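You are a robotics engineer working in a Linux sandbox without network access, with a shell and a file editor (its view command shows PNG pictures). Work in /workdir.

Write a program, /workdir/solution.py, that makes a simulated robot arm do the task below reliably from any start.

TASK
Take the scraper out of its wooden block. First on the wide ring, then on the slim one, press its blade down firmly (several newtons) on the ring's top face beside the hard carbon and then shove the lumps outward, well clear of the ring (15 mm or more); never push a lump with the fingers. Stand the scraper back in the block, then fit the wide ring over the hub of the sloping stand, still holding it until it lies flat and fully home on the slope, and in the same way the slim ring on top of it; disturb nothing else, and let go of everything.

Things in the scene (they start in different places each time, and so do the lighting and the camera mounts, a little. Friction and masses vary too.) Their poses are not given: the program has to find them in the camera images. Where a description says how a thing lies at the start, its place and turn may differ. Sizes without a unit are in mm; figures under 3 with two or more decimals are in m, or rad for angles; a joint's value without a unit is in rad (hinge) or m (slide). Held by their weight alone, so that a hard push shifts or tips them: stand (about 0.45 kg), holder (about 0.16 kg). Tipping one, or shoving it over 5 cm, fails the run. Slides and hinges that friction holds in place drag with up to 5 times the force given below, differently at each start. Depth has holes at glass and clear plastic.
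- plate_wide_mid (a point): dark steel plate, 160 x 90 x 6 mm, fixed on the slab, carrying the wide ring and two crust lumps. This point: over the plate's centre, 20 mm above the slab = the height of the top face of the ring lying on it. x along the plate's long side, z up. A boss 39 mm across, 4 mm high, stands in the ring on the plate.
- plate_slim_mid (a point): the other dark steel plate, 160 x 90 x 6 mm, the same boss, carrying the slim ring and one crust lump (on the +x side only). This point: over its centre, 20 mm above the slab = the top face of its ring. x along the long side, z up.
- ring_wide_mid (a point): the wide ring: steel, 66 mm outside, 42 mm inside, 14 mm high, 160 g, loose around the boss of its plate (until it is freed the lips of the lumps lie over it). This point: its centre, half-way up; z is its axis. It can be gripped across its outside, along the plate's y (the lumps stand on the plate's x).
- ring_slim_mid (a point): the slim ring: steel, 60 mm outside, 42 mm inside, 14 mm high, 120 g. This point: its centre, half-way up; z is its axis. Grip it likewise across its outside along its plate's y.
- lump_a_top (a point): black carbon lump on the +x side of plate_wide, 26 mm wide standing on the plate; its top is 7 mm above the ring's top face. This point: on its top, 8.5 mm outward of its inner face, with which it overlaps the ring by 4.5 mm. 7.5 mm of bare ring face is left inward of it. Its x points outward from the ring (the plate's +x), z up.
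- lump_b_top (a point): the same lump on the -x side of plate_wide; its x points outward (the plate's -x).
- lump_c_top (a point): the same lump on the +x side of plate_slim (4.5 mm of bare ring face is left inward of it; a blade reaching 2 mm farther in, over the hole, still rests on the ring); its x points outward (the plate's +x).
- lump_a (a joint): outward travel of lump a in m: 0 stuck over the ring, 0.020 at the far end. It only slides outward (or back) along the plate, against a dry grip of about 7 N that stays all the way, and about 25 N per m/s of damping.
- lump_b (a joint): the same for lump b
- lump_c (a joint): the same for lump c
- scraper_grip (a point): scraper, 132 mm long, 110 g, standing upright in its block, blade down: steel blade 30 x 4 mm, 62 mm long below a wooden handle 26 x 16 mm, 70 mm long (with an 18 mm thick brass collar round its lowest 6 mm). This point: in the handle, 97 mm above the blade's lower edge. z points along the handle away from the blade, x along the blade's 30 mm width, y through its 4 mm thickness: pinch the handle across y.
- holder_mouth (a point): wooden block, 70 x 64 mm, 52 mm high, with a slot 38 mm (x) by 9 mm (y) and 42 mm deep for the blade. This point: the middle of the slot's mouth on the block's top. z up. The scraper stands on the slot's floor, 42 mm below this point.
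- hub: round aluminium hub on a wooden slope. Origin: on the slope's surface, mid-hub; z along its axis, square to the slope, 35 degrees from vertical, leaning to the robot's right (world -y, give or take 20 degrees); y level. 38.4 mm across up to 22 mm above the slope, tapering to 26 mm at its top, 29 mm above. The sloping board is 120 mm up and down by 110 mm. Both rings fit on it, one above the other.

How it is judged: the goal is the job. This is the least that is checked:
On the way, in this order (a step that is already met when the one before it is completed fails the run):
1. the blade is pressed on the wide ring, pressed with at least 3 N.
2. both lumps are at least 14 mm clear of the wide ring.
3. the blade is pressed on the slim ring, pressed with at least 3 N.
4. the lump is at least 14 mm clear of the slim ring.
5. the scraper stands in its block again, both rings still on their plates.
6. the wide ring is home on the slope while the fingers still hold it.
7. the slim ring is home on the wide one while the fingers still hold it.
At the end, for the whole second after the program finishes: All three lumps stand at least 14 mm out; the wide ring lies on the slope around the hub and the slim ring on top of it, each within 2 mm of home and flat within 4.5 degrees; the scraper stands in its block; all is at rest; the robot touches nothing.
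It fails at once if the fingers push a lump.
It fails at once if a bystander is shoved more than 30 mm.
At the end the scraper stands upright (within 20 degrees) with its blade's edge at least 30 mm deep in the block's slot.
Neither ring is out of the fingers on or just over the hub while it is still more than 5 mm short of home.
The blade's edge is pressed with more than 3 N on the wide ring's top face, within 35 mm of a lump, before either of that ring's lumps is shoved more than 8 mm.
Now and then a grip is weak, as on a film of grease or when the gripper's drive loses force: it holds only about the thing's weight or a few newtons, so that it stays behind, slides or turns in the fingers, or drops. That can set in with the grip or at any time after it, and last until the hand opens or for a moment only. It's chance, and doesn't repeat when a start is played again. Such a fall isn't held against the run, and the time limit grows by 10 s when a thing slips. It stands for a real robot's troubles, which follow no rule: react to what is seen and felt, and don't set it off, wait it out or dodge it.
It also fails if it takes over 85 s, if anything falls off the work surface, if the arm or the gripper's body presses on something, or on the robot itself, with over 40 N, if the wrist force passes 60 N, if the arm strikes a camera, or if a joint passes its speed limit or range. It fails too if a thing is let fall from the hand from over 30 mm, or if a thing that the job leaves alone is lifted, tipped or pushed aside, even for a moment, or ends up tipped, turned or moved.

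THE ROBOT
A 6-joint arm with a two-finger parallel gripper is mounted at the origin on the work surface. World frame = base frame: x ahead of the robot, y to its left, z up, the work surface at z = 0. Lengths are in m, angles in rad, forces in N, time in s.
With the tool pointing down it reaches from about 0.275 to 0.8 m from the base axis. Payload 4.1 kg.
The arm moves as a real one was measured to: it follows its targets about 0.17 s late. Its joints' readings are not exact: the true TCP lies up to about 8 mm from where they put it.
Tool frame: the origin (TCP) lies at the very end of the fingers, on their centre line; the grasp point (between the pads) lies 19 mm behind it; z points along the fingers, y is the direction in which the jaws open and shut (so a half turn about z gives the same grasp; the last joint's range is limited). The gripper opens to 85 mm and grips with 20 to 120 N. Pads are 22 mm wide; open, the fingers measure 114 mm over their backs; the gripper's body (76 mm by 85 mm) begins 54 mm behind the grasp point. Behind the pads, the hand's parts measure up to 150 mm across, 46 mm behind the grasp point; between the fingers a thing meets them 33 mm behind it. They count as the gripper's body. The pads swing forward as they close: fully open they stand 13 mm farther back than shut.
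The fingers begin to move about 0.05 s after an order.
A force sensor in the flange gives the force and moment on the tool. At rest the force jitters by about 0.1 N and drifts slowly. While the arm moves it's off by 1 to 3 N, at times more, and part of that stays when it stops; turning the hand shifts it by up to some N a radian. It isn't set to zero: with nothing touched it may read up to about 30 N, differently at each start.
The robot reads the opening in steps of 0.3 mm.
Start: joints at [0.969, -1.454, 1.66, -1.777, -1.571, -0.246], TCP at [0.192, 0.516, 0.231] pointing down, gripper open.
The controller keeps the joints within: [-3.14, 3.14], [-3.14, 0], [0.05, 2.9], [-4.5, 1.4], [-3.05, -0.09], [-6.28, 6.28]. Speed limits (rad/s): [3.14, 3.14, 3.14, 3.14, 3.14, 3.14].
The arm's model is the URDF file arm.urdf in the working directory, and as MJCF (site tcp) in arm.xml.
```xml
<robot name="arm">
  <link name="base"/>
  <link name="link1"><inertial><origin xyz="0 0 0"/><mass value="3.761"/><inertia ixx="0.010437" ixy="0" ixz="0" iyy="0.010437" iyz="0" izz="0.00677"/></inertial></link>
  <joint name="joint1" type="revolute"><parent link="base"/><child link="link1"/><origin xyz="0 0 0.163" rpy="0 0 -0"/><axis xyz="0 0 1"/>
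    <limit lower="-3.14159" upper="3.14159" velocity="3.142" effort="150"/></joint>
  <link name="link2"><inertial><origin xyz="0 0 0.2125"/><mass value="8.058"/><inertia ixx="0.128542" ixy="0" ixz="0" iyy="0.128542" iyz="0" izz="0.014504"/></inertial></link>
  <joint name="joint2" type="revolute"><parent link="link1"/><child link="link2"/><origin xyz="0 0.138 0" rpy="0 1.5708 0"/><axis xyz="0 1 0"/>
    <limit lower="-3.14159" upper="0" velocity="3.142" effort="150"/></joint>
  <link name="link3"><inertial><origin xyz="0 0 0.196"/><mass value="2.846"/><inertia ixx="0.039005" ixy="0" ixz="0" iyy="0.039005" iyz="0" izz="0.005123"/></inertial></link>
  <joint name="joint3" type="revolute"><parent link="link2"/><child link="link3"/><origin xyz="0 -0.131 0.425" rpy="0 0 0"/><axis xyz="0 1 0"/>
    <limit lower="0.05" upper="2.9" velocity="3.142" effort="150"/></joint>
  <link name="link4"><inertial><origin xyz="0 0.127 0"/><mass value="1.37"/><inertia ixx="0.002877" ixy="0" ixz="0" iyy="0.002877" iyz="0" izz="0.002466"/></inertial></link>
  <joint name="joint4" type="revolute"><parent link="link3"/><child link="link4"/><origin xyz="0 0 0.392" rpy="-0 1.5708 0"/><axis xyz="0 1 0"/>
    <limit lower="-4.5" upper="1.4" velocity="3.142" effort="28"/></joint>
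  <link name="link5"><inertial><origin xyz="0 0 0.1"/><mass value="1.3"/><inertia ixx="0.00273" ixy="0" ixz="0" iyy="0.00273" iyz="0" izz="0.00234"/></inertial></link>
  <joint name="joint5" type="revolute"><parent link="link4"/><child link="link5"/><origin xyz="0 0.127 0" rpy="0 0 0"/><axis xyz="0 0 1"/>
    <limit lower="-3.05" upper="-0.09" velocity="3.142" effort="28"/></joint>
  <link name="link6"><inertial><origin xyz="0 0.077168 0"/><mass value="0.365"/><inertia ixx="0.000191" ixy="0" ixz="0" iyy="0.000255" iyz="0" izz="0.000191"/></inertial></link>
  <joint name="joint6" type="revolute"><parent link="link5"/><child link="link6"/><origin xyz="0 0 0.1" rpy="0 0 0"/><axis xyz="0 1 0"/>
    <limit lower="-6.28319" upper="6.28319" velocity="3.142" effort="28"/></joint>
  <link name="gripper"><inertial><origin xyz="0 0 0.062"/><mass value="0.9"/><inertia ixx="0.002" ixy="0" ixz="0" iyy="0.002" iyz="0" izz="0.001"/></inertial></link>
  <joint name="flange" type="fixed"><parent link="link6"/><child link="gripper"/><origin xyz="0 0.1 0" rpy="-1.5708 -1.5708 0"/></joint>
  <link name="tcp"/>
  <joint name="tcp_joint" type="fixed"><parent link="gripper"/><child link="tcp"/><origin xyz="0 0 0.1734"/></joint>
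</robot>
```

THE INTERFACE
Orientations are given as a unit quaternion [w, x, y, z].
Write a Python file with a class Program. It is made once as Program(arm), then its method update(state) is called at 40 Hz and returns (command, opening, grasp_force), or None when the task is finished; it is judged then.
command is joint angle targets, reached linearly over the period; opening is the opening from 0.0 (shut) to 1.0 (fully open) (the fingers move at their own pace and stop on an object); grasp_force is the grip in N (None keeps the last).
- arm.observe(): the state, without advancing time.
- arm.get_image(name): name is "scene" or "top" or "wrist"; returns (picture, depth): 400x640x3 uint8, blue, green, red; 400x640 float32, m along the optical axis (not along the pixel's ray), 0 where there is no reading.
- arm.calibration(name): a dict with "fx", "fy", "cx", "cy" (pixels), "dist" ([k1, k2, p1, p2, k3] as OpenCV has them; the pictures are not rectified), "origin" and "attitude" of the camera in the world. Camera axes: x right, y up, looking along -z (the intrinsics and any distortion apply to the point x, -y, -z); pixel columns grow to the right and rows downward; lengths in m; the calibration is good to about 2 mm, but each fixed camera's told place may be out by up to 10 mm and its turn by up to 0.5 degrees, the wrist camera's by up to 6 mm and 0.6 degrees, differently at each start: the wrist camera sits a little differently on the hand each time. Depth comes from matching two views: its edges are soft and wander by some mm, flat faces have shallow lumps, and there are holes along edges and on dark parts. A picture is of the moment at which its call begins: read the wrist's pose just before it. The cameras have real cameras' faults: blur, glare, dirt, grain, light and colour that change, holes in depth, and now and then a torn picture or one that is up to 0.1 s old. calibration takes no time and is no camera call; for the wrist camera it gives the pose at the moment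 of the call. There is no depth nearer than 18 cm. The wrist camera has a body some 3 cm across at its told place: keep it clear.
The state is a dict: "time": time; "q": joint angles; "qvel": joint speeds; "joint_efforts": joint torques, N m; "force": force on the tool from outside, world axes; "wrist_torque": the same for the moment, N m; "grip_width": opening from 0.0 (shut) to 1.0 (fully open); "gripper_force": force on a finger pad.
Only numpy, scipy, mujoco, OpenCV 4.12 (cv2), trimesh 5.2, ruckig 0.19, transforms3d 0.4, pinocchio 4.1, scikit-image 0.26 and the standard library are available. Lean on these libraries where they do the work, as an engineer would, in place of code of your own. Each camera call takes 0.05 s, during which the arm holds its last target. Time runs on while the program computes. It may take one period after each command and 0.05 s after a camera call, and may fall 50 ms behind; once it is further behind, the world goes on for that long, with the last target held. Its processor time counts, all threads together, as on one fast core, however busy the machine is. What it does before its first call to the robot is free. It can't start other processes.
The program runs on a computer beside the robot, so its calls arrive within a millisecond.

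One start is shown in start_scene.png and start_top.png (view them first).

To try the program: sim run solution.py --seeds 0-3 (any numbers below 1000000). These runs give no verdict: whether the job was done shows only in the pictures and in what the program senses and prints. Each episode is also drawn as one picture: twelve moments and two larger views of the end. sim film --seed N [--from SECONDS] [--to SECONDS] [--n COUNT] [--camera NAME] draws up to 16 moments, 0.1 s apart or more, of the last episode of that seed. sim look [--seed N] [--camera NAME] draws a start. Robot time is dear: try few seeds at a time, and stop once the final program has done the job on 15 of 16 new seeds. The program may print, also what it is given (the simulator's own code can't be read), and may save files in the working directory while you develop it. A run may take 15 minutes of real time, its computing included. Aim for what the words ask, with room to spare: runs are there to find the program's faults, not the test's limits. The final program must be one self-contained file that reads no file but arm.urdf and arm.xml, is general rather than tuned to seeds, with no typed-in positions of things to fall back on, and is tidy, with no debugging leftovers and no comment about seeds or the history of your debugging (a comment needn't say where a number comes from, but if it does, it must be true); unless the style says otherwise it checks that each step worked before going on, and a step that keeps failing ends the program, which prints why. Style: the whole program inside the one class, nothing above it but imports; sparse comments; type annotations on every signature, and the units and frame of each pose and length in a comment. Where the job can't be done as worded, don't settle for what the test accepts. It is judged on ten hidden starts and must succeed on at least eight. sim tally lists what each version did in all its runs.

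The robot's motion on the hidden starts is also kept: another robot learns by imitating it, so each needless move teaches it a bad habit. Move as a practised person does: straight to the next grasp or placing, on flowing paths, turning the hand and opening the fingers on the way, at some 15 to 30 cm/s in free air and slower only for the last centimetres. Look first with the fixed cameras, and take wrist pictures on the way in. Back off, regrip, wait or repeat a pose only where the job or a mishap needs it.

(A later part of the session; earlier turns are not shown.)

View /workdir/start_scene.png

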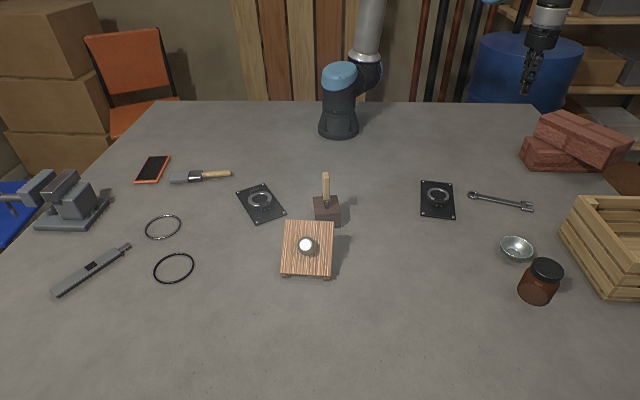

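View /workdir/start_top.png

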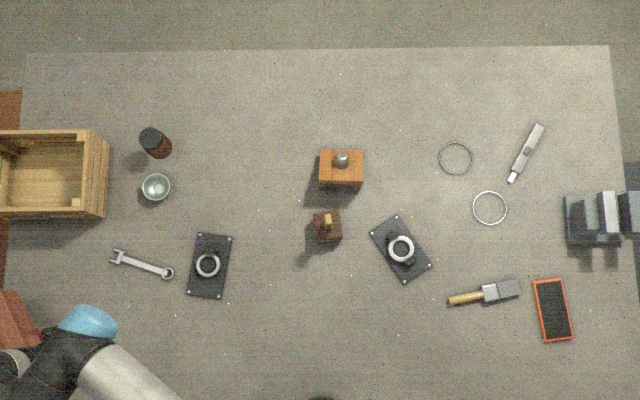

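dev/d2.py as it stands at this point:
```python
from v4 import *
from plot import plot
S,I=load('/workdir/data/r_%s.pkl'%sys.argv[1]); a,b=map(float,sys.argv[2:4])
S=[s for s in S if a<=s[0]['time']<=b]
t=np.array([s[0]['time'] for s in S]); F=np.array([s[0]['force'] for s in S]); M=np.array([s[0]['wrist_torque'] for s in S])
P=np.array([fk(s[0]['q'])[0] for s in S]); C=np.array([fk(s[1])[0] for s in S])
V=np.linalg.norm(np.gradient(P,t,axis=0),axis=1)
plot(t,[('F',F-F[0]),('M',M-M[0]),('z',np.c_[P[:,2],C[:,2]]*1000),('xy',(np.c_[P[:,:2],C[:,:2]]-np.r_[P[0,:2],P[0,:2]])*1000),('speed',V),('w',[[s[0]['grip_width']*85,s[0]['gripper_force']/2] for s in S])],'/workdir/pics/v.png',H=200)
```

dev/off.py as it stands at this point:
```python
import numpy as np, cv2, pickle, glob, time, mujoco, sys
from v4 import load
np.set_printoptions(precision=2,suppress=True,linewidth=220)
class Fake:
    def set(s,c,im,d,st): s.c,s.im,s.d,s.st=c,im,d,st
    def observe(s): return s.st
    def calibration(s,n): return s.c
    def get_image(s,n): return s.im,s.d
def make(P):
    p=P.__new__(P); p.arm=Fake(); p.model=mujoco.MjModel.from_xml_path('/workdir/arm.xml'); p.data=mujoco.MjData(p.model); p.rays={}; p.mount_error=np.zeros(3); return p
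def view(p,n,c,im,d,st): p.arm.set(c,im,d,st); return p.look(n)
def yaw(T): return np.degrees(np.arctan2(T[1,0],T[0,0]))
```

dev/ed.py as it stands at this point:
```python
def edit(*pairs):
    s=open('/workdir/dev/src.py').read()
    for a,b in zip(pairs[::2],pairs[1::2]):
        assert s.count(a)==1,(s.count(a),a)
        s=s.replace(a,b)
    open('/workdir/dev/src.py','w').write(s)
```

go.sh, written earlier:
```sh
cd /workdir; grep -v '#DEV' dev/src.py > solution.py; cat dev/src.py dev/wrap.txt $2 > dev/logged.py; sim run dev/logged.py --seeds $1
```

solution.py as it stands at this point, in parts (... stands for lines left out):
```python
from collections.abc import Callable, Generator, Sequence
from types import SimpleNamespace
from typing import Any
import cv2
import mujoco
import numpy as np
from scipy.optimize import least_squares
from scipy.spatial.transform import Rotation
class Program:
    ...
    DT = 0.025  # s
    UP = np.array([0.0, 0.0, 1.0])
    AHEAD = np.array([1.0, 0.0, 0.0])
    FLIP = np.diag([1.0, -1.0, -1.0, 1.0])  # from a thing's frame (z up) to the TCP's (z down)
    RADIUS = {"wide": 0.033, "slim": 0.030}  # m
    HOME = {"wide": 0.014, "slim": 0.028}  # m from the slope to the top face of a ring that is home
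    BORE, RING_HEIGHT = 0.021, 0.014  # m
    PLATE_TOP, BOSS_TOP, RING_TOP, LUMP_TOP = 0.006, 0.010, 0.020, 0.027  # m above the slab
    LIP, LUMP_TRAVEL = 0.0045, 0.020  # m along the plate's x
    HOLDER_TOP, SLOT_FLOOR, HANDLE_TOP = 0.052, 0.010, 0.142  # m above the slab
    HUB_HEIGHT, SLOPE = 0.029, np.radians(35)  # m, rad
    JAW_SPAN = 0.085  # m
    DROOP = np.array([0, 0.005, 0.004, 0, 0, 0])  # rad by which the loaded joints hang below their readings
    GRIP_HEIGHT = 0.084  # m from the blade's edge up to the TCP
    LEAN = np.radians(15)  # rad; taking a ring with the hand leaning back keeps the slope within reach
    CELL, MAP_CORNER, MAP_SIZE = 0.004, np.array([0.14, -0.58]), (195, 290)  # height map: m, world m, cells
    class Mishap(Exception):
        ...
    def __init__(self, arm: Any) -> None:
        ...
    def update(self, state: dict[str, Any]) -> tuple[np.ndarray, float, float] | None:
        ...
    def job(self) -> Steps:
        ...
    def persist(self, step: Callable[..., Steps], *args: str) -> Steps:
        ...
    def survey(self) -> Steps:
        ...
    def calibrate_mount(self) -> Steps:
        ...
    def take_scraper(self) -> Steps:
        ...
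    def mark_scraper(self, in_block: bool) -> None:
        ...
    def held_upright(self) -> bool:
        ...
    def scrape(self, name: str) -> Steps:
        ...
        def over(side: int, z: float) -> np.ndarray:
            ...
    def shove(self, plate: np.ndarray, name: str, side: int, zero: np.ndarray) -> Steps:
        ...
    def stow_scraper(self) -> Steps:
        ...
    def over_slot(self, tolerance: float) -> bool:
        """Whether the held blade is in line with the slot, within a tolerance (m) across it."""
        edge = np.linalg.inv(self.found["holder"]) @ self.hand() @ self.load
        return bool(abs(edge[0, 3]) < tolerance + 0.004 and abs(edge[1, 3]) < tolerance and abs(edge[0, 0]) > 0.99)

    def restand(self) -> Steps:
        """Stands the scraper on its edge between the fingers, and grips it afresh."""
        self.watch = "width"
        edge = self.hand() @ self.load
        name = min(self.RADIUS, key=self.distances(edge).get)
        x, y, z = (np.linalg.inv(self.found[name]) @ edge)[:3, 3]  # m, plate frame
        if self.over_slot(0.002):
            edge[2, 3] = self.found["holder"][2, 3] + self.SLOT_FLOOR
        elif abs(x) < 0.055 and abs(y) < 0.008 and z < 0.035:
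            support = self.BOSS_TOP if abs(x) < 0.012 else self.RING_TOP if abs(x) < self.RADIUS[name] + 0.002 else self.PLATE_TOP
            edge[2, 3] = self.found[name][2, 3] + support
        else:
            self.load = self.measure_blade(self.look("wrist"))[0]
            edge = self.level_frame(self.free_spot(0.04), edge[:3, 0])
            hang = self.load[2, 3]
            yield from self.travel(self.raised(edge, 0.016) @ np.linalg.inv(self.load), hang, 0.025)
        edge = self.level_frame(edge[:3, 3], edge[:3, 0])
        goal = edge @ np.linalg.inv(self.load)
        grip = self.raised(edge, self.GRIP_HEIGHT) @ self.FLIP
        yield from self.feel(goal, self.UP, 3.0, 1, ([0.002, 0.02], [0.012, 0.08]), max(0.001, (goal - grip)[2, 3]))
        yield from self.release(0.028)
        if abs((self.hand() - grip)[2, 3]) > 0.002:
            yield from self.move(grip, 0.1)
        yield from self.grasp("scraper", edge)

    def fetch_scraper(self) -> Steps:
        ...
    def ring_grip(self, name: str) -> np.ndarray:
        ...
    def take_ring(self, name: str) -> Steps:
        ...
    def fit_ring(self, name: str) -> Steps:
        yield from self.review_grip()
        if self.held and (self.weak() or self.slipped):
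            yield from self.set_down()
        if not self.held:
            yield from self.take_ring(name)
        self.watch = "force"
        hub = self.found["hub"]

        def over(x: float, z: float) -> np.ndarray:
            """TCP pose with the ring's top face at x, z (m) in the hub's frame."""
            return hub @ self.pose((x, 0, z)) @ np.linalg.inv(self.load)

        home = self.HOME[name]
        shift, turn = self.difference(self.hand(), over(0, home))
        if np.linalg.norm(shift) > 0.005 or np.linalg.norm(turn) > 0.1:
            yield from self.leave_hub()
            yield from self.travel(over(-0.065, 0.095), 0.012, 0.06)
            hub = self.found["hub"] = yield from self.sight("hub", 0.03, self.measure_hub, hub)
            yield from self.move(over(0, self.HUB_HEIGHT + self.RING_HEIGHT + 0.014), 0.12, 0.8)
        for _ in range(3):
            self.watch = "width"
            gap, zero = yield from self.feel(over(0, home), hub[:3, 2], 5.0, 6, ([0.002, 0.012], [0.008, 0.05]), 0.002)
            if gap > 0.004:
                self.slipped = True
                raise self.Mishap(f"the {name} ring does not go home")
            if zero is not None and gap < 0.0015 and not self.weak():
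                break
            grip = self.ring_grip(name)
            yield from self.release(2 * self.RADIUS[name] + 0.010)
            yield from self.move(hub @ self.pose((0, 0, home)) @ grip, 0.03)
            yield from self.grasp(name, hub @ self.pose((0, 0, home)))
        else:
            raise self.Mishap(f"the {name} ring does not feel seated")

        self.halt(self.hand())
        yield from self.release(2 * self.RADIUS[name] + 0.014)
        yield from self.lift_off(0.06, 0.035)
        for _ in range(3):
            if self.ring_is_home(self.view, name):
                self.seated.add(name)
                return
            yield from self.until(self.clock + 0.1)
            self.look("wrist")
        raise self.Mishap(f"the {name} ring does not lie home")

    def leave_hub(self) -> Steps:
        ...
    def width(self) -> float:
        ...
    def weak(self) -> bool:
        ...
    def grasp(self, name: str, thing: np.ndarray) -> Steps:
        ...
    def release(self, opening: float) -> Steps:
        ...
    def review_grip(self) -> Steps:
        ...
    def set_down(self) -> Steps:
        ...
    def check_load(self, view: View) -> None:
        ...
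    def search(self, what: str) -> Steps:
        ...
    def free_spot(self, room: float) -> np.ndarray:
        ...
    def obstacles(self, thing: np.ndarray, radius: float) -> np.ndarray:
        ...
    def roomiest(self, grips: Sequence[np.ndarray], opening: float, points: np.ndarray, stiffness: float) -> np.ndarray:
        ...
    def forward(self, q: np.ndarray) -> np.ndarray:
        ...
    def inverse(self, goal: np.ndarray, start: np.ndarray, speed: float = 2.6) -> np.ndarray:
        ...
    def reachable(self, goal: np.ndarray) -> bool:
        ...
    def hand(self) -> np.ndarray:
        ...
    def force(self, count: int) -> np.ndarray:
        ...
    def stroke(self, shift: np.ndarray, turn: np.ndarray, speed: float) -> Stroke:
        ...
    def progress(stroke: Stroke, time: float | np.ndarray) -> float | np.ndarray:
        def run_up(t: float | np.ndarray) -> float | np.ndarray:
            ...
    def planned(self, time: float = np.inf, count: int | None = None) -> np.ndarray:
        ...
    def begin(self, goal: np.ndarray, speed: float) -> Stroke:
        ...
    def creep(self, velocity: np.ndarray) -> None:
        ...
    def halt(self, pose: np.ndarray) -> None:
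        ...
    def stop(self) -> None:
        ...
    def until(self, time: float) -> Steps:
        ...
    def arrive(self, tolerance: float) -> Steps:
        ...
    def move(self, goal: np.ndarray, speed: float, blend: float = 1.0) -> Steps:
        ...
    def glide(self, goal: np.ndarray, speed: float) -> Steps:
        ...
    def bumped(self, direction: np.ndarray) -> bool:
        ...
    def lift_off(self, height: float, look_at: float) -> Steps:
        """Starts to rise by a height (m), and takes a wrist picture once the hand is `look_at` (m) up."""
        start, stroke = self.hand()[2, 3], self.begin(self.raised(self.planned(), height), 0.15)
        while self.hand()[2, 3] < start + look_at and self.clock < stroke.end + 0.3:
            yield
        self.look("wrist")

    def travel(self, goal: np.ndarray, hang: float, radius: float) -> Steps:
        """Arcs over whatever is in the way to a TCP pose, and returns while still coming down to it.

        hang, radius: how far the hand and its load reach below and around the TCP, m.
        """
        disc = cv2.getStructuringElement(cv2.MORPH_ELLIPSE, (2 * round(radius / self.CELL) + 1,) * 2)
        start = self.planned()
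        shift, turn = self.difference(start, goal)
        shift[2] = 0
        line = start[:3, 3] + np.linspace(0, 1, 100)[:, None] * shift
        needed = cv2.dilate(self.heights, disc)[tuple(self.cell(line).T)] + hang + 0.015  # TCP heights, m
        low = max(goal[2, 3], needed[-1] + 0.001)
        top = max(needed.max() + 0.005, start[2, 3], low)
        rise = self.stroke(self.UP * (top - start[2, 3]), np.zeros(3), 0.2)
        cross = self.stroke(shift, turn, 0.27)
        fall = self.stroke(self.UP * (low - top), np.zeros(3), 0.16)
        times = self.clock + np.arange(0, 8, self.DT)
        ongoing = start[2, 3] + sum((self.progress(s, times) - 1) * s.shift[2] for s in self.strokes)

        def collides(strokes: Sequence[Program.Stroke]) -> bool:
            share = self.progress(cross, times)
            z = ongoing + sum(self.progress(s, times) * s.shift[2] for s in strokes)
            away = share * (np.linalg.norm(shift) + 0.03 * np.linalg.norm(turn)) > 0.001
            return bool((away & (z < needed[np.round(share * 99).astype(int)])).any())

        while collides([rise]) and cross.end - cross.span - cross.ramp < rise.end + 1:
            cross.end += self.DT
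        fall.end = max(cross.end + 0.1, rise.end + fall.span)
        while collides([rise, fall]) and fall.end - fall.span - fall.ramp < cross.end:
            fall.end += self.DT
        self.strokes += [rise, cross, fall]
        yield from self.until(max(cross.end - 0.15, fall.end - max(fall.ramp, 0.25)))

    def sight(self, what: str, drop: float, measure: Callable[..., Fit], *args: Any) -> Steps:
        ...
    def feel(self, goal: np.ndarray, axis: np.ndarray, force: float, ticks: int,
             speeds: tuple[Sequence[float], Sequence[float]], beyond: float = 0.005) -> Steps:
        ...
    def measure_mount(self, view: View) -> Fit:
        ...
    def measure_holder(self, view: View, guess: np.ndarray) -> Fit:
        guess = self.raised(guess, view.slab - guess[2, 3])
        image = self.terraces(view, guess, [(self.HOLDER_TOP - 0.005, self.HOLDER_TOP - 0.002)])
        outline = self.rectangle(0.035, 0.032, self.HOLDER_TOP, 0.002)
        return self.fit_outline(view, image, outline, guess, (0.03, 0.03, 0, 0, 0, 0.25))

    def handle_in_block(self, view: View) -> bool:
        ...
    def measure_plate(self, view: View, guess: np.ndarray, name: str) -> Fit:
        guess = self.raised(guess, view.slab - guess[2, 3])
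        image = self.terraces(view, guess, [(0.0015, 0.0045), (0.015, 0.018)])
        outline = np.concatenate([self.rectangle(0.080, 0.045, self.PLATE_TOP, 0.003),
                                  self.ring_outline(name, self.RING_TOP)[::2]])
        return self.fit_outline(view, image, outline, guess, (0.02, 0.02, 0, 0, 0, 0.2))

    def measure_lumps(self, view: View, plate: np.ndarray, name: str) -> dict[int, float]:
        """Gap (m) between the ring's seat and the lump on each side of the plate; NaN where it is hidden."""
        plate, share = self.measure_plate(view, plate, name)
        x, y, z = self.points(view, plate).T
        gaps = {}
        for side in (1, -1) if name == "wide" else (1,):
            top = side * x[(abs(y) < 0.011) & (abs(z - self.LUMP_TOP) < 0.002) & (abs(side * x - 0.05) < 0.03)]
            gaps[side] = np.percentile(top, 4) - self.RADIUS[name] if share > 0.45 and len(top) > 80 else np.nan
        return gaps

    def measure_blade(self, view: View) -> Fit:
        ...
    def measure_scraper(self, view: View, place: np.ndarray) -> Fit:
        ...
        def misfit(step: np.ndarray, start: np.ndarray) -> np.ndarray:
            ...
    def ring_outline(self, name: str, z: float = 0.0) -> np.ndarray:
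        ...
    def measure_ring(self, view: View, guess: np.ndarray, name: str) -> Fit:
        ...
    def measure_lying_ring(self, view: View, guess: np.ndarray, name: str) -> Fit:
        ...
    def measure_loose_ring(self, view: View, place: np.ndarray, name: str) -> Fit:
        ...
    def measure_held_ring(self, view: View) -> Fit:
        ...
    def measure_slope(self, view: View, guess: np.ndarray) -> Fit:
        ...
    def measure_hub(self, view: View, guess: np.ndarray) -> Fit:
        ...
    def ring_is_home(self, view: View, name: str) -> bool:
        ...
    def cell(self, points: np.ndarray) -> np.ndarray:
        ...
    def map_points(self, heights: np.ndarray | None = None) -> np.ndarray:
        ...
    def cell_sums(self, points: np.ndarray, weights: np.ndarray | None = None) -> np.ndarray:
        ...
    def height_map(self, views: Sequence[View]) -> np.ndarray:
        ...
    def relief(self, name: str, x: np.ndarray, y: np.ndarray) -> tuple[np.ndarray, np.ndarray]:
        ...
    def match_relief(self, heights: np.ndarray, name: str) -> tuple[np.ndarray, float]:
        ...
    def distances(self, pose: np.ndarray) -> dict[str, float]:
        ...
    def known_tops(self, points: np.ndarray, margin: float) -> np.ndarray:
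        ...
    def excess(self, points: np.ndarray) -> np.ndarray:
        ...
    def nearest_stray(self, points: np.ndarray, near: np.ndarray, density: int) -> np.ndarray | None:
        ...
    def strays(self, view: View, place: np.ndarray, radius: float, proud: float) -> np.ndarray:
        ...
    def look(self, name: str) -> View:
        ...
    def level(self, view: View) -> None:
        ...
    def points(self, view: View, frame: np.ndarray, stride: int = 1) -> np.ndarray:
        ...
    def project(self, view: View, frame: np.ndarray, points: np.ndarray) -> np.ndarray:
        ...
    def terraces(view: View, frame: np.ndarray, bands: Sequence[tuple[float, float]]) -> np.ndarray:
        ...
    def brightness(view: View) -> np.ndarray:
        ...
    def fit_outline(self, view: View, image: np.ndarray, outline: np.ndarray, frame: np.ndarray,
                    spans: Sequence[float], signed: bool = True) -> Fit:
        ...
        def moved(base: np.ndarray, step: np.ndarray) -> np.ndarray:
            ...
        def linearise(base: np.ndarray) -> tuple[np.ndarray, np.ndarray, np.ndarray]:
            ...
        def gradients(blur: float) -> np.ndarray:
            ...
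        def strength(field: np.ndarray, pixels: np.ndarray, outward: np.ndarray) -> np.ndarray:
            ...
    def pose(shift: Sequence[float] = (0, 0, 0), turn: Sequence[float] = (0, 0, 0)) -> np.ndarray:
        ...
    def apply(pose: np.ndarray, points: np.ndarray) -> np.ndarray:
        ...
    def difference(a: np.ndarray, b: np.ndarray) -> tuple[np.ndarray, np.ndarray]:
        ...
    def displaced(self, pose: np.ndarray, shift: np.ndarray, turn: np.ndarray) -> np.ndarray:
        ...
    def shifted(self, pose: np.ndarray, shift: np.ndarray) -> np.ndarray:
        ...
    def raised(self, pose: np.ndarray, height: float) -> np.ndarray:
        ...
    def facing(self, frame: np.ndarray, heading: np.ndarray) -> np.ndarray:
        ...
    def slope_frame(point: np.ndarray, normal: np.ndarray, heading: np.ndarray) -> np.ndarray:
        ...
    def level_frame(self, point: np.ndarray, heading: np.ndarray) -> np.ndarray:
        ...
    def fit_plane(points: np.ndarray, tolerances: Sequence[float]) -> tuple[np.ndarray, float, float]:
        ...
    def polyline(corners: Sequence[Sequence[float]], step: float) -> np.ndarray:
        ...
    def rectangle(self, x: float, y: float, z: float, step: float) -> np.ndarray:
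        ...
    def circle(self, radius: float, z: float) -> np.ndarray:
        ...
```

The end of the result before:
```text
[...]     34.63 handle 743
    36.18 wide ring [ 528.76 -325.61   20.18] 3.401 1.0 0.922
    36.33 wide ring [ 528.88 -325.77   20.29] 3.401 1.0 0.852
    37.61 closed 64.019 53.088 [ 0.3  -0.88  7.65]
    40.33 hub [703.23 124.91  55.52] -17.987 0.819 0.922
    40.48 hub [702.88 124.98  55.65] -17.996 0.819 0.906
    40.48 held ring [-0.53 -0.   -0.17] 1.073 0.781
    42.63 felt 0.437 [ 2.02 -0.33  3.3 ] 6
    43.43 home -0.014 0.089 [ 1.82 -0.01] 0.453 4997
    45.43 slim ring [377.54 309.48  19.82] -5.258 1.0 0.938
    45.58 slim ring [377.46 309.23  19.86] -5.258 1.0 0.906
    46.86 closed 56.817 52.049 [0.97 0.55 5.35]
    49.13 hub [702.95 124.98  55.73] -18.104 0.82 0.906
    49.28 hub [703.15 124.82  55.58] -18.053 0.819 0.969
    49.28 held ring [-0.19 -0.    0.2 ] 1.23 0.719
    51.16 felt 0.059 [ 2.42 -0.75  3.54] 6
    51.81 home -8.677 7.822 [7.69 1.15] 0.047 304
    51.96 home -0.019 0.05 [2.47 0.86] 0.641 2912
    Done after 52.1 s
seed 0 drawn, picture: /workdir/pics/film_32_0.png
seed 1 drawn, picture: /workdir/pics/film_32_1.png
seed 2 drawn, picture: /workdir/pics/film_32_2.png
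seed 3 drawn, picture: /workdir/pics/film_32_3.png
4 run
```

```bash
cd /workdir/dev; python3 d2.py 15182 0 41; cat > t4.py <<'E'
from off import *
from src import Program
p=make(Program); p.note=lambda *a:None
G={'15182':[(.4683,.2547,6),(.483,-.158,24.5),(.4583,-.0356,6)],'92729':[(.4655,-.124,39),(.5546,.3604,-25.4),(.4808,.0535,37.3)],'07665':[(.5708,.2616,-2.5),(.5153,-.1975,-9.1),(.5372,-.0682,-19)],'20229':[(.527,-.3246,3.3),(.376,.311,-5.2),(.582,-.083,23.5)]}
for tag,g in G.items():
    S,I=load('/workdir/data/r_%s.pkl'%tag); p.mount_error=np.zeros(3); first=True; print(tag)
    g=[p.pose((x,y,0),(0,0,np.radians(a))) for x,y,a in g]
    for t,n,c,im,d,st in I:
        if n!='wrist': continue
        v=view(p,n,c,im,d,st); w=st['grip_width']*85
        if first: p.mount_error=p.measure_mount(v)[0]; first=False; continue
        k=np.argmin([np.linalg.norm((x-v.hand)[:2,3]) for x in g])
        if np.linalg.norm((g[k]-v.hand)[:2,3])>0.06: continue
        if k<2:
            name=['wide','slim'][k]; T,s=p.measure_plate(v,g[k],name); x,y,z=p.points(v,T).T; print('%.2f'%t,name,round(s,2),end=' ')
            R,s=p.measure_ring(v,T@p.pose((0,0,.02)),name); print('ring',(np.linalg.inv(T)@R)[:2,3]*1000,end=' ')
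            for side in (1,-1)[:2-k]:
                top=side*x[(abs(y)<0.011)&(abs(z-.027)<0.002)&(abs(side*x-0.05)<0.03)]; print(len(top),(np.percentile(top,[3,97])-p.RADIUS[name])*1000,end=' ')
            print()
        else:
            gg=p.raised(g[2],v.slab); image=p.terraces(v,gg,[(.047,.05)]); o=p.rectangle(.035,.032,.052,.002); print('%.2f'%t,'holder',end=' ')
            for oo in (o,o[o[:,:,0].mean(1)>-0.02]):
                T,s=p.fit_outline(v,image,oo,gg,(.03,.03,0,0,0,.25)); E=np.linalg.inv(gg)@T; print(E[:2,3]*1000,round(yaw(E),1),round(s,2),end=' ')
            print()
E
python3 t4.py
```

View /workdir/pics/v.png

View /workdir/pics/film_32_3.png

```text
15182
3.33 holder [-0.06 -0.  ] 0.1 0.71 [-0.23  0.07] 0.1 0.85 
3.48 holder [ 0.12 -0.06] -0.4 0.73 [ 0.02 -0.07] -0.1 0.77 
7.01 wide 0.85 ring [ 0.03 -0.09] 479 [-3.65 11.7 ] 528 [-3.53 12.05] 
7.16 wide 0.84 ring [-0.   -0.14] 501 [-3.64 12.15] 528 [-3.49 11.77] 
13.51 wide 0.87 ring [ 0.11 -0.38] 712 [15.96 32.17] 394 [20.54 32.04] 
15.63 slim 0.86 ring [ 0.22 -0.02] 562 [-4.06 12.55] 
15.78 slim 0.89 ring [ 0.31 -0.01] 554 [-3.46 12.24] 
19.18 slim 0.94 ring [ 0.17 -0.41] 522 [18.11 32.57] 
20.68 holder [0.29 0.17] 0.1 0.76 [-0.02  0.22] -0.3 0.85 
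20.83 holder [0.   0.01] 0.3 0.59 [-0.03  0.08] 0.2 0.85 
23.58 holder [0.32 0.08] 0.2 0.84 [0.23 0.17] 0.1 0.77 
25.28 wide 0.81 ring [0.46 0.03] 992 [16.57 32.31] 905 [15.66 31.59] 
25.43 wide 0.77 ring [0.4  0.07] 1063 [16.46 32.12] 968 [15.68 31.6 ] 
33.38 slim 0.72 ring [0.53 0.6 ] 940 [16.54 32.42] 
33.53 slim 0.63 ring [0.37 0.18] 1038 [16.43 32.14] 
92729
2.99 holder [0.04 0.09] -0.2 0.79 [0.01 0.08] -0.2 0.88 
3.14 holder [ 0.04 -0.05] 0.0 0.77 [0.03 0.02] -0.2 0.84 
7.77 wide 0.85 ring [-0.09  0.44] 504 [-4.38 11.08] 528 [-3.2  12.83] 
7.92 wide 0.85 ring [0.03 0.33] 532 [-4.45 11.4 ] 531 [-3.15 12.57] 
14.27 wide 0.81 ring [-0.02  0.33] 712 [16.25 32.02] 434 [19.32 32.47] 
16.82 slim 0.92 ring [0.12 0.  ] 570 [-4.49 11.85] 
16.97 slim 0.91 ring [0.05 0.02] 549 [-4.13 11.33] 
20.39 slim 0.9 ring [0.03 0.32] 419 [19.49 32.  ] 
22.14 holder [ 4.54 -0.25] -0.1 0.6 [-0.05 -0.2 ] 0.3 0.84 
22.29 holder [-0.01 -0.06] 0.3 0.61 [-0.01 -0.13] 0.4 0.79 
22.44 holder [-0.13 -0.36] 0.5 0.59 [-0.1  -0.32] 0.4 0.84 
25.09 holder [ 0.64 -0.14] 0.8 0.73 [ 0.12 -0.13] 0.6 0.83 
26.37 wide 0.78 ring [0.34 0.15] 951 [16.14 31.97] 751 [16.1  31.79] 
26.52 wide 0.73 ring [0.26 0.1 ] 1039 [15.84 32.02] 893 [16.2  31.82] 
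35.09 slim 0.82 ring [0.51 0.14] 982 [16.89 32.78] 
35.24 slim 0.81 ring [0.36 0.2 ] 1045 [16.57 32.16] 
07665
3.54 holder [-0.04  0.03] -0.0 0.78 [-0.01  0.05] -0.4 0.94 
3.69 holder [ 0.13 -0.03] 0.4 0.81 [0.12 0.05] -0.0 0.93 
7.37 wide 0.89 ring [ 0.09 -0.05] 498 [-3.94 12.71] 514 [-3.62 11.8 ] 
7.52 wide 0.86 ring [ 0.15 -0.02] 543 [-3.8  12.17] 533 [-3.34 11.83] 
13.89 wide 0.96 ring [-0.15 -0.23] 710 [15.82 32.44] 423 [20.07 32.23] 
16.22 slim 0.89 ring [ 0.22 -0.21] 571 [-3.89 13.04] 
16.37 slim 0.91 ring [ 0.21 -0.31] 561 [-4.26 12.38] 
19.74 slim 0.97 ring [ 0.34 -0.47] 527 [18.54 32.98] 
21.37 holder [ 0.52 -0.02] -0.3 0.87 [ 0.12 -0.03] -0.4 0.84 
21.52 holder [ 0.1  -0.08] -0.6 0.67 [ 0.02 -0.07] -0.5 0.87 
24.27 holder [ 0.34 -0.03] -0.2 0.93 [0.38 0.02] -0.1 0.93 
26.14 wide 0.96 ring [0.23 0.1 ] 986 [15.89 32.31] 870 [16.08 32.13] 
26.29 wide 0.86 ring [0.24 0.19] 1086 [16.2  32.56] 942 [16.23 31.97] 
34.14 slim 0.89 ring [0.28 0.15] 930 [16.18 32.03] 
34.29 slim 0.82 ring [0.4  0.08] 962 [16.74 32.75] 
20229
3.71 holder [-0.14  0.03] 0.6 0.72 [-0.19 -0.15] 0.7 0.95 
3.86 holder [-0.07 -0.21] 0.0 0.66 [-0.1  -0.24] 0.0 0.97 
7.18 wide 0.76 ring [0.04 0.52] 467 [-3.53 12.12] 519 [-3.55 12.46] 
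7.33 wide 0.85 ring [0.17 0.35] 473 [-3.63 12.05] 560 [-3.47 12.5 ] 
12.73 wide 0.9 ring [-0.    0.11] 550 [15.82 31.82] 260 [-4.96 11.4 ] 
12.88 wide 0.79 ring [-0.14  0.55] 531 [16.3  31.93] 225 [-4.29 11.5 ] 
12.96 wide 0.75 ring [-0.09  0.38] 546 [16.02 31.99] 233 [-4.66 12.24] 
16.33 wide 0.92 ring [-0.17  0.14] 519 [16.2 31.9] 472 [-3.89 12.04] 
16.48 wide 0.88 ring [-0.13  0.15] 553 [15.8  31.94] 461 [-3.69 11.99] 
19.41 wide 0.87 ring [ 0.02 -0.03] 495 [16.45 31.8 ] 486 [-3.95 11.79] 
19.56 wide 0.88 ring [-0.02  0.35] 559 [15.97 31.79] 468 [-3.2  12.29] 
22.93 wide 0.78 ring [0.18 0.43] 719 [16.07 32.1 ] 428 [18.9  32.58] 
25.93 slim 0.89 ring [ 0.05 -0.05] 505 [-3.86 11.82] 
26.08 slim 0.85 ring [0.04 0.33] 494 [-3.72 12.07] 
29.43 slim 0.93 ring [0.16 0.42] 428 [20.49 32.18] 
31.61 holder [ 3.85 -0.44] -0.5 0.62 [ 0.21 -0.45] -0.1 0.83 
31.76 holder [0.02 0.01] -0.2 0.69 [-0.02  0.01] -0.3 0.97 
31.91 holder [ 7.08 -0.56] -0.6 0.61 [-0.11 -0.42] 0.0 0.91 
32.06 holder [ 0.03 -0.12] 0.0 0.64 [ 0.04 -0.13] 0.1 0.97 
34.63 holder [ 0.21 -0.2 ] 0.1 0.57 [ 0.2  -0.26] 0.1 0.76 
36.18 wide 0.73 ring [0.14 0.41] 979 [15.89 32.11] 780 [16.17 31.94] 
36.33 wide 0.66 ring [0.54 0.28] 1046 [16.36 32.3 ] 869 [15.54 31.5 ] 
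45.43 slim 0.83 ring [0.24 0.19] 929 [16.44 31.68] 
45.58 slim 0.73 ring [0.25 0.06] 1031 [16.21 31.97]
```

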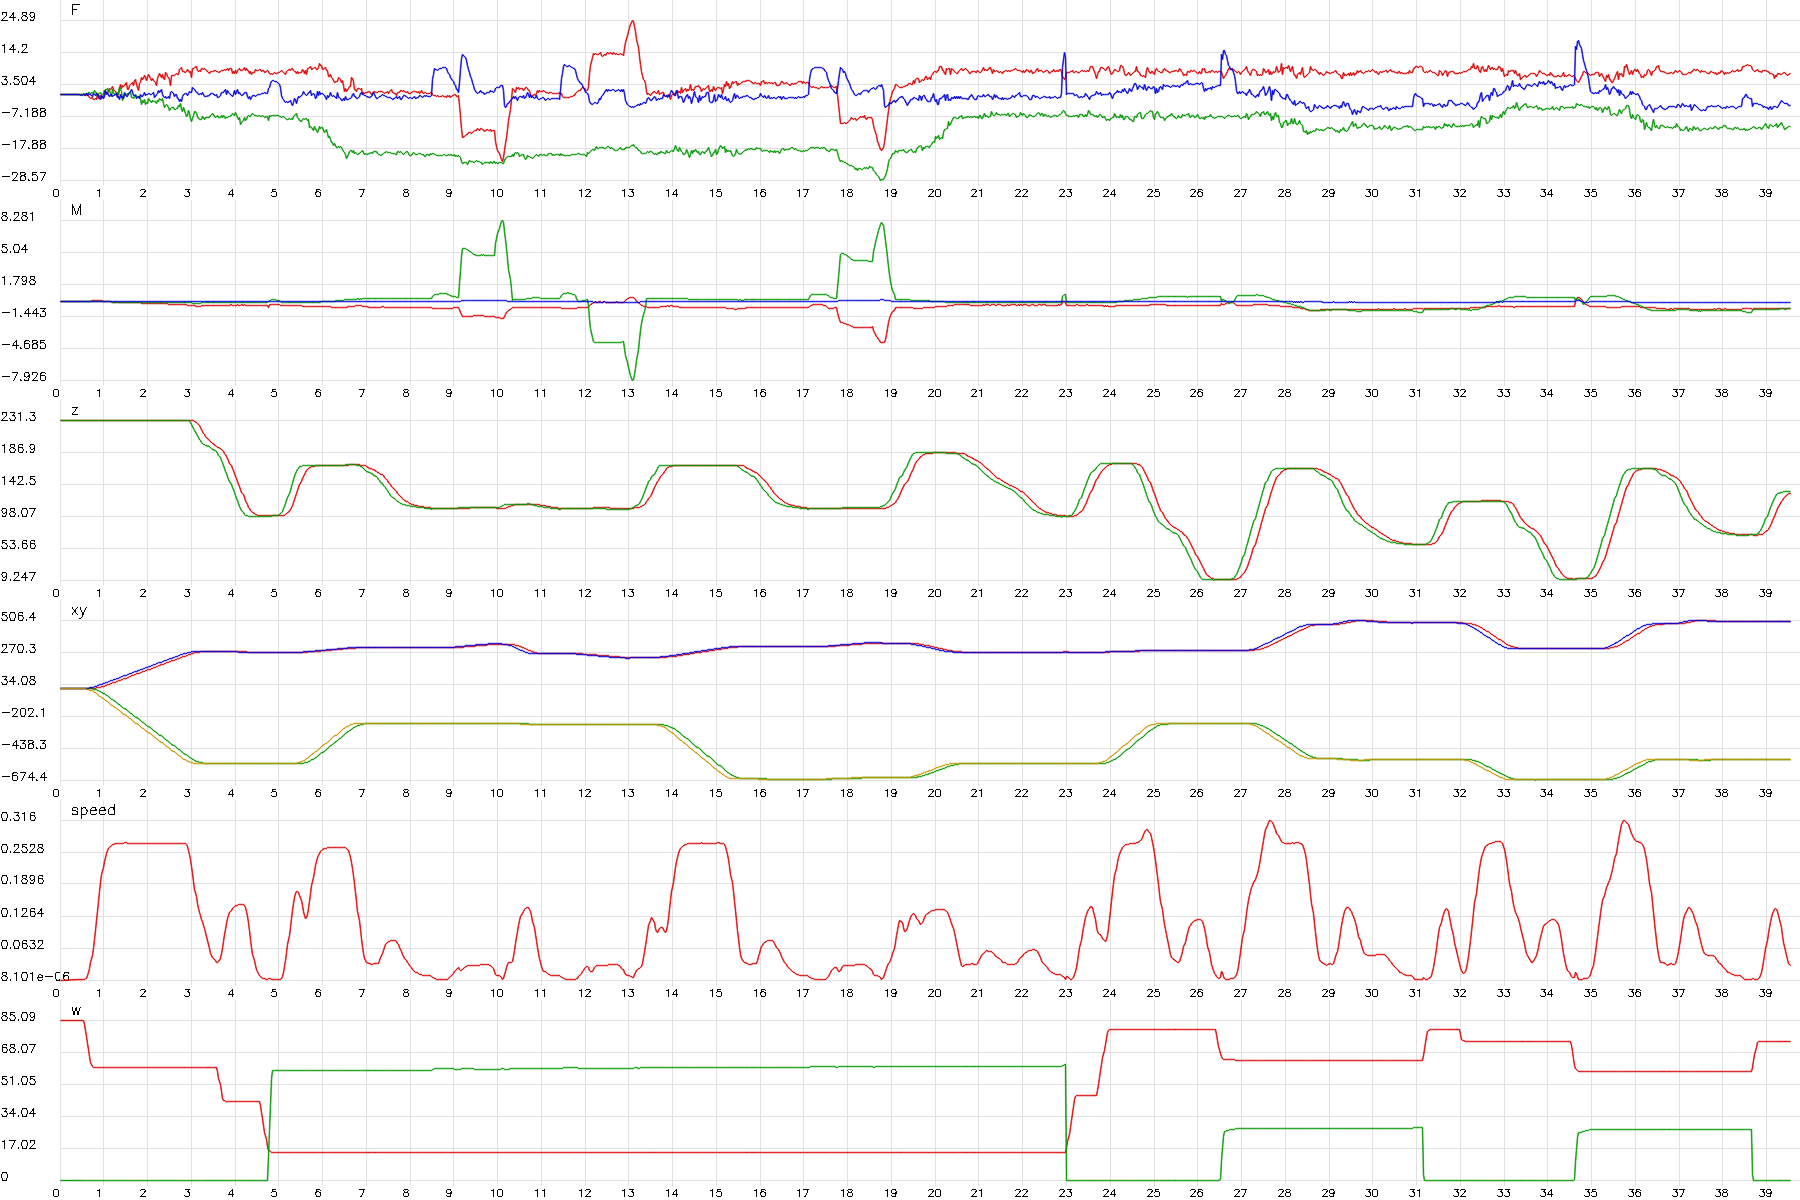

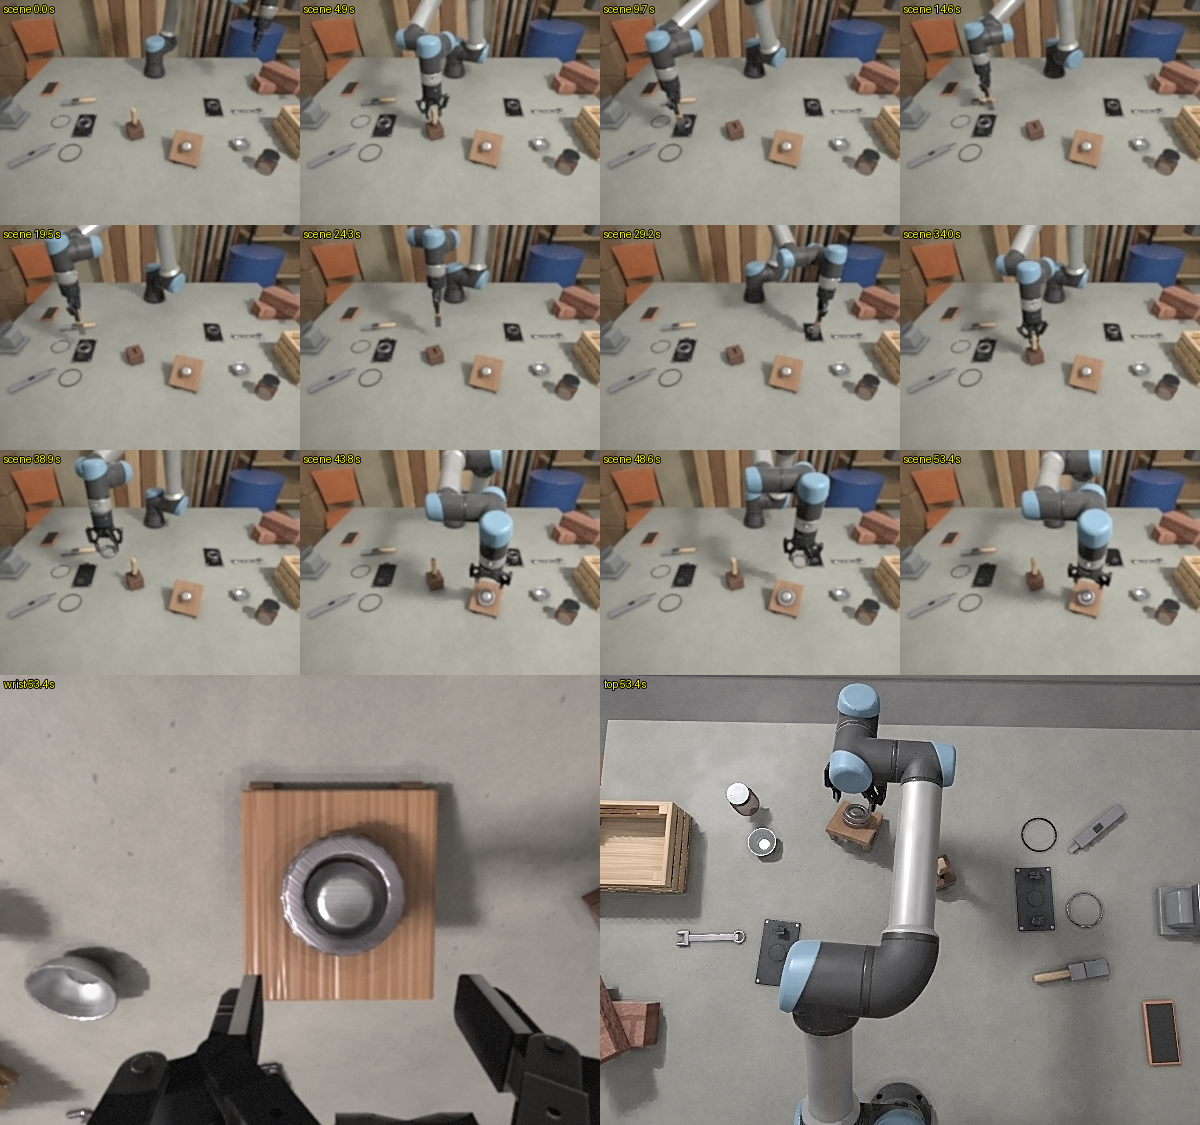

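```bash
cd /workdir/dev; python3 - <<'E'
from ed import edit
edit('''            gaps[side] = np.percentile(top, 4) - self.RADIUS[name] if share > 0.45 and len(top) > 80 else np.nan
''','''            gaps[side] = np.nan
            if share > 0.45 and len(top) > 80:
                inner, outer = np.percentile(top, [3, 97]) - self.RADIUS[name]
                gaps[side] = min(inner - 0.0005, outer - 0.0165)  # the blade may hide the inner end
''',
'''        guess = self.raised(guess, view.slab - guess[2, 3])
        image = self.terraces(view, guess, [(self.HOLDER_TOP - 0.005, self.HOLDER_TOP - 0.002)])
        outline = self.rectangle(0.035, 0.032, self.HOLDER_TOP, 0.002)
''','''        guess = self.facing(self.raised(guess, view.slab - guess[2, 3]), view.hand[:3, 0])
        image = self.terraces(view, guess, [(self.HOLDER_TOP - 0.005, self.HOLDER_TOP - 0.002)])
        outline = self.rectangle(0.035, 0.032, self.HOLDER_TOP, 0.002)
        outline = outline[outline[:, 0, 0] > -0.02]  # the scraper hides the rear edge
''',
"yield from self.lift_off(0.06, 0.035)","yield from self.lift_off(0.08, 0.03 + home / 2)",
"top = max(needed.max() + 0.005,","top = max(needed.max() + 0.012,",
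'''        edge = self.hand() @ self.load
        name = min''','''        edge = self.planned() @ self.load
        name = min''',
'''        if abs((self.hand() - grip)[2, 3]) > 0.002:''','''        if np.linalg.norm((self.hand() - grip)[:3, 3]) > 0.002:''',
'''        edge = np.linalg.inv(self.found["holder"]) @ self.hand() @ self.load''','''        edge = np.linalg.inv(self.found["holder"]) @ self.planned() @ self.load''',
"self.raised(self.planned(), height), 0.15)","self.raised(self.planned(), height), 0.13)",
)
E
cat > mkinj.py <<'E'
import sys
# usage: mkinj.py "{tag:[(thing,delay after grasp,duration),...]}"
open('/workdir/dev/inj.txt','w').write('''
_B2=Program
class Program(_B2):
    def __init__(self,arm):
        super().__init__(arm); tag='%%05d'%%int(abs(arm.calibration('top')['origin'][0])*1e6%%1e5)
        self._plan=list((%s).get(tag,[])); self._since=None; self._until=-1
    def update(self,st):
        r=super().update(st); t=st['time']
        if r is None: return r
        if self._plan and self.held==self._plan[0][0]:
            if self._since is None: self._since=t
            if t>self._since+self._plan[0][1]:
                self._until=t+self._plan.pop(0)[2]; self._w=self.held_width+0.0035; self._since=None; print('%%.2f INJECT'%%t)
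        if t<self._until and r[1]==0: return r[0],self._w/0.085,r[2]
        return r
'''%sys.argv[1])
E
python3 mkinj.py "{'15182':[('scraper',1.3,0.5)],'92729':[('wide',1.0,0.3)],'07665':[('wide',3.2,0.3)],'20229':[('scraper',9.5,0.5)]}"; bash go.sh 0-3 dev/inj.txt | grep -v -E ' (blade|handle|hub|holder|wide plate|slim plate|shoved|mount|wide|slim) [\[0-9-]'
```

```text
seed 0: ran (61.97 s, 0.27 s of it while the program computed)
  peaks (forces smoothed over 0.04 s; joint_speed as a share of its limit): {'wrist_N': 23.43, 'joint_speed': 0.66}
  printed:
    tag 15182
    4.89 closed 14.671 116.715 [-0.37 -0.14  4.6 ]
    6.22 INJECT
    6.3 s: the grip went weak
    6.8 s: the scraper one is leaving the fingers
    7.77 search [0.57 0.2  0.02]
    8.72 scraper [512.37 142.7    2.12] 133.667 0.117 0.965
    8.87 scraper [510.93 143.54   6.98] 132.684 0.071 0.91
    9.02 scraper [511.23 142.55   2.18] 133.306 0.116 0.975
    9.02 roomiest 3 [-6.84 -5.84 -6.84 -7.8  -6.8  -7.8 ]
    11.84 closed 22.14 118.605 [-0.04  0.3   5.35]
    11.84 roomiest 1 [ 1.66 -0.71]
    17.12 felt -1.419 [-1.06 -0.46  9.46] 1
    21.04 closed 14.671 116.687 [-1.35  0.38  4.99]
    23.1 s: the grip went weak
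    24.39 felt 4.233 [-3.21  0.11 20.72] 1
    25.14 closed 14.671 116.676 [-0.14 -0.32  5.36]
    25.3 s: the grip went weak
    26.07 felt 9.335 [-0.78 -0.68  4.05] 1
    26.74 closed 14.671 116.768 [-0.19  0.11  1.34]
    29.54 felt -0.255 [-1.58 -0.17  9.61] 10
    32.52 felt -0.341 [-1.57 -0.23 10.04] 10
    34.32 lumps {1: np.float64(15.8), -1: np.float64(15.3)} {1: True, -1: True}
    38.22 felt -0.314 [-1.49  0.82  9.73] 10
    40.02 lumps {1: np.float64(16.1)} {1: True}
    43.77 felt -0.271 [-2.22  0.55 11.56] 1
    46.14 wide ring [470.15 256.82  20.47] 5.992 1.0 0.797
    46.29 wide ring [470.18 257.17  20.5 ] 5.992 1.0 0.742
    47.57 closed 64.019 53.105 [0.83 0.62 7.42]
    49.82 held ring [-1.15  0.   -0.31] -0.753 0.662
    51.97 felt 0.238 [ 2.33 -0.8   3.08] 6
    52.79 home 0.009 0.075 [1.82 0.21] 0.398 4805
    54.29 slim ring [ 484.08 -155.49   20.46] 24.735 1.0 0.859
    54.44 slim ring [ 484.25 -155.48   20.46] 24.735 1.0 0.805
    55.74 closed 57.617 51.824 [ 1.25 -0.24  7.13]
    57.67 held ring [-0.81  0.    0.83] -0.6 0.631
    59.52 felt 0.207 [ 2.69 -0.59  2.74] 6
    60.24 home -0.076 0.116 [2.67 0.7 ] 0.625 3033
    Done after 60.7 s
seed 1: ran (48.22 s, 0.27 s of it while the program computed)
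  peaks (forces smoothed over 0.04 s; joint_speed as a share of its limit): {'wrist_N': 23.81, 'joint_speed': 0.62}
  printed:
    tag 92729
    4.59 closed 14.671 116.704 [-1.12 -0.22  3.97]
    8.39 felt -0.169 [-1.31  0.8  10.2 ] 10
    11.37 felt -0.238 [-1.2   0.99  9.92] 10
    13.17 lumps {1: np.float64(15.5), -1: np.float64(15.9)} {1: True, -1: True}
    17.49 felt -0.131 [-1.01 -0.43  8.63] 10
    19.29 lumps {1: np.float64(15.2)} {1: True}
    23.27 felt -0.093 [-1.96  1.29  9.91] 1
    25.22 wide ring [ 466.94 -123.9    19.21] 39.169 1.0 0.914
    25.37 wide ring [ 466.81 -124.08   19.2 ] 39.169 1.0 0.844
    26.67 closed 62.685 53.226 [ 0.53 -0.56  6.05]
    27.69 INJECT
    27.8 s: the grip went weak
    28.1 s: the wide one is leaving the fingers
    29.42 search [ 0.54 -0.14  0.02]
    30.34 wide ring [ 537.38 -136.34   18.18] 0.667 0.988 0.93
    30.49 wide ring [ 537.32 -136.35   18.2 ] 0.666 0.988 0.898
    30.49 roomiest 15 [205.01 215.43 195.83  92.24  18.66  -0.93  -3.51  -4.08  -4.64  -5.19  -4.73  -5.25  -4.76  -6.26  -6.75  -7.21  33.34 126.95 172.78 188.08 147.6   71.16  30.73  16.31   3.88  -3.55  -3.99  -3.44
      -3.9   -2.38  -1.86  -0.36   1.13   0.62  21.09 118.56]
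    32.49 closed 64.019 53.106 [ 0.43 -0.17  7.89]
    34.09 held ring [ 0.08 -0.    0.91] -0.139 0.612
    36.24 felt 0.463 [1.8  0.71 3.31] 6
    37.07 home -0.003 0.061 [ 1.66 -0.02] 0.445 4830
    39.57 slim ring [555.11 358.8   19.46] -25.241 1.0 0.945
    39.72 slim ring [555.32 358.86  19.61] -25.241 1.0 0.922
    40.99 closed 57.083 52.246 [0.67 1.1  4.99]
    43.92 held ring [-0.57  0.    1.69] -1.146 0.656
    45.77 felt 0.169 [2.03 0.32 2.98] 6
    46.49 home -0.056 0.329 [2.7  0.05] 0.641 2681
    Done after 46.9 s
seed 2: ran (51.43 s, 0.28 s of it while the program computed)
  peaks (forces smoothed over 0.04 s; joint_speed as a share of its limit): {'wrist_N': 24.26, 'joint_speed': 0.67}
  printed:
    tag 07665
    5.17 closed 14.671 116.734 [-0.74  1.    3.52]
    9.15 felt -0.194 [-1.06 -0.54  8.49] 10
    12.10 felt -0.301 [-0.83 -0.59  9.08] 10
    13.90 lumps {1: np.float64(15.4), -1: np.float64(15.8)} {1: True, -1: True}
    18.00 felt -0.289 [-1.69  0.92  9.6 ] 10
    19.77 lumps {1: np.float64(16.5)} {1: True}
    23.62 felt -0.216 [-2.55  1.2  11.28] 1
    26.15 wide ring [572.08 262.45  18.98] -2.509 1.0 0.953
    26.30 wide ring [572.3  262.79  19.17] -2.509 1.0 0.953
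    27.57 closed 64.285 53.172 [-0.31 -0.41  7.95]
    29.57 held ring [0.41 0.   2.01] 1.465 0.688
    30.80 INJECT
    31.32 felt 6.1 [ 5.5   0.21 12.73] 6
    31.3 s: the wide ring does not go home
    33.62 felt 8.03 [-4.44 -0.33 16.94] 1
    34.65 search [0.73 0.14 0.02]
    35.12 wide ring [726.5  143.74  13.43] -0.0 1.0 0.961
    35.27 wide ring [726.61 143.77  13.57] -0.0 1.0 0.961
    35.27 roomiest 21 [-0.23 -0.75 -1.28 -1.8  -2.32 -2.85 -3.37 -3.89 -4.42 -2.94 -5.47 -2.99 -1.51 -2.04 -1.56  2.91  0.39  0.86  5.34 29.86 17.38 -8.09 -7.57 -7.05 -4.52 -6.   -5.48 -1.95 -3.43 -0.9   3.62  7.14 10.67
     43.19 34.72  3.24]
    37.27 closed 63.485 53.173 [-0.97  0.34  6.46]
    38.83 held ring [0.42 0.   2.11] 0.989 0.688
    40.95 felt 0.216 [2.04 0.16 3.71] 6
    41.77 home 0.037 0.03 [1.96 0.21] 0.586 4703
    43.40 slim ring [ 516.76 -196.87   18.88] -9.278 1.0 0.961
    43.55 slim ring [ 516.78 -196.74   18.92] -9.278 1.0 0.953
    44.83 closed 57.083 52.221 [ 1.6  -0.76  4.88]
    47.10 held ring [0.28 0.   1.3 ] 1.722 0.7
    48.98 felt 0.08 [2.34 0.02 3.08] 6
    49.70 home 0.047 0.009 [2.23 0.39] 0.727 3034
    Done after 50.1 s
seed 3: ran (63.72 s, 0.27 s of it while the program computed)
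  peaks (forces smoothed over 0.04 s; joint_speed as a share of its limit): {'wrist_N': 24.82, 'joint_speed': 0.56}
  printed:
    tag 20229
    5.32 closed 14.671 116.749 [-0.64 -0.74  3.42]
    8.94 felt -0.171 [-1.12  1.44  8.83] 10
    11.94 felt -0.273 [-1.56  1.05  9.36] 10
    13.74 lumps {1: np.float64(15.8), -1: np.float64(15.3)} {1: True, -1: True}
    14.84 INJECT
    14.9 s: the grip went weak
    15.5 s: the scraper one is leaving the fingers
    16.39 search [ 0.36 -0.09  0.02]
    17.29 scraper [436.36 -59.18   5.53] -64.321 0.075 0.881
    17.44 scraper [434.58 -60.19   1.19] -64.432 0.116 0.97
    17.59 scraper [434.9  -60.09   1.01] -64.499 0.117 0.971
    17.59 roomiest 3 [-7.85 -6.85 -7.85 -8.81 -8.81 -8.81]
    20.24 closed 22.14 118.672 [-1.04  1.22  6.04]
    20.24 roomiest 0 [0.29 0.41]
    25.69 felt -1.781 [-0.67 -0.13  5.86] 1
    29.62 closed 14.671 116.739 [-0.5   0.33  3.93]
    33.94 felt -0.192 [-1.06 -0.11  9.46] 10
    35.72 lumps {1: np.float64(15.7)} {1: True}
    40.12 felt -0.071 [-1.42  0.43  8.32] 1
    42.32 wide ring [ 528.81 -325.82   20.22] 3.353 1.0 0.938
    42.47 wide ring [ 528.89 -325.94   20.35] 3.353 1.0 0.852
    43.74 closed 64.019 55.37 [ 0.23 -0.08  4.19]
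    43.8 s: the grip went weak
    44.07 felt -1.025 [ 0.09  0.32 -0.11] 0
    45.12 search [ 0.53 -0.33  0.02]
    45.57 wide ring [ 530.26 -326.01   20.24] -0.0 1.0 0.891
    45.72 wide ring [ 530.41 -325.94   20.34] 0.0 1.0 0.82
    45.72 roomiest 21 [  0.76  -0.76  -1.28  -1.81  -2.33  -2.86  34.62 135.1  227.57 260.05 202.52 106.    13.48  -2.05  -3.57  -2.09  -2.62  -3.14  -5.65  -6.13  -7.61  -8.09  -7.56  -7.04  14.49 112.01 210.54 260.06
     229.58 139.11  42.63   3.15   2.68   4.2    3.72   2.24]
    47.72 closed 62.952 52.411 [-3.83  4.03  9.17]
    50.59 held ring [-1.29 -0.    0.3 ] 1.472 0.738
    52.74 felt 0.45 [ 1.75 -0.95  3.26] 6
    53.57 home -0.007 0.035 [ 2.1  -0.44] 0.484 4923
    55.57 slim ring [377.69 309.4   19.86] -5.098 1.0 0.938
    55.72 slim ring [377.53 309.38  19.83] -5.098 1.0 0.875
    56.99 closed 57.083 51.946 [ 1.26 -0.37  6.29]
    59.42 held ring [-0.27  0.    0.01] 1.271 0.744
    61.27 felt 0.103 [ 1.85 -0.83  3.26] 6
    61.99 home -0.215 0.561 [2.97 0.48] 0.602 1621
    Done after 62.4 s
seed 0 drawn, picture: /workdir/pics/film_36_0.png
seed 1 drawn, picture: /workdir/pics/film_36_1.png
seed 2 drawn, picture: /workdir/pics/film_36_2.png
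seed 3 drawn, picture: /workdir/pics/film_36_3.png
4 run
```

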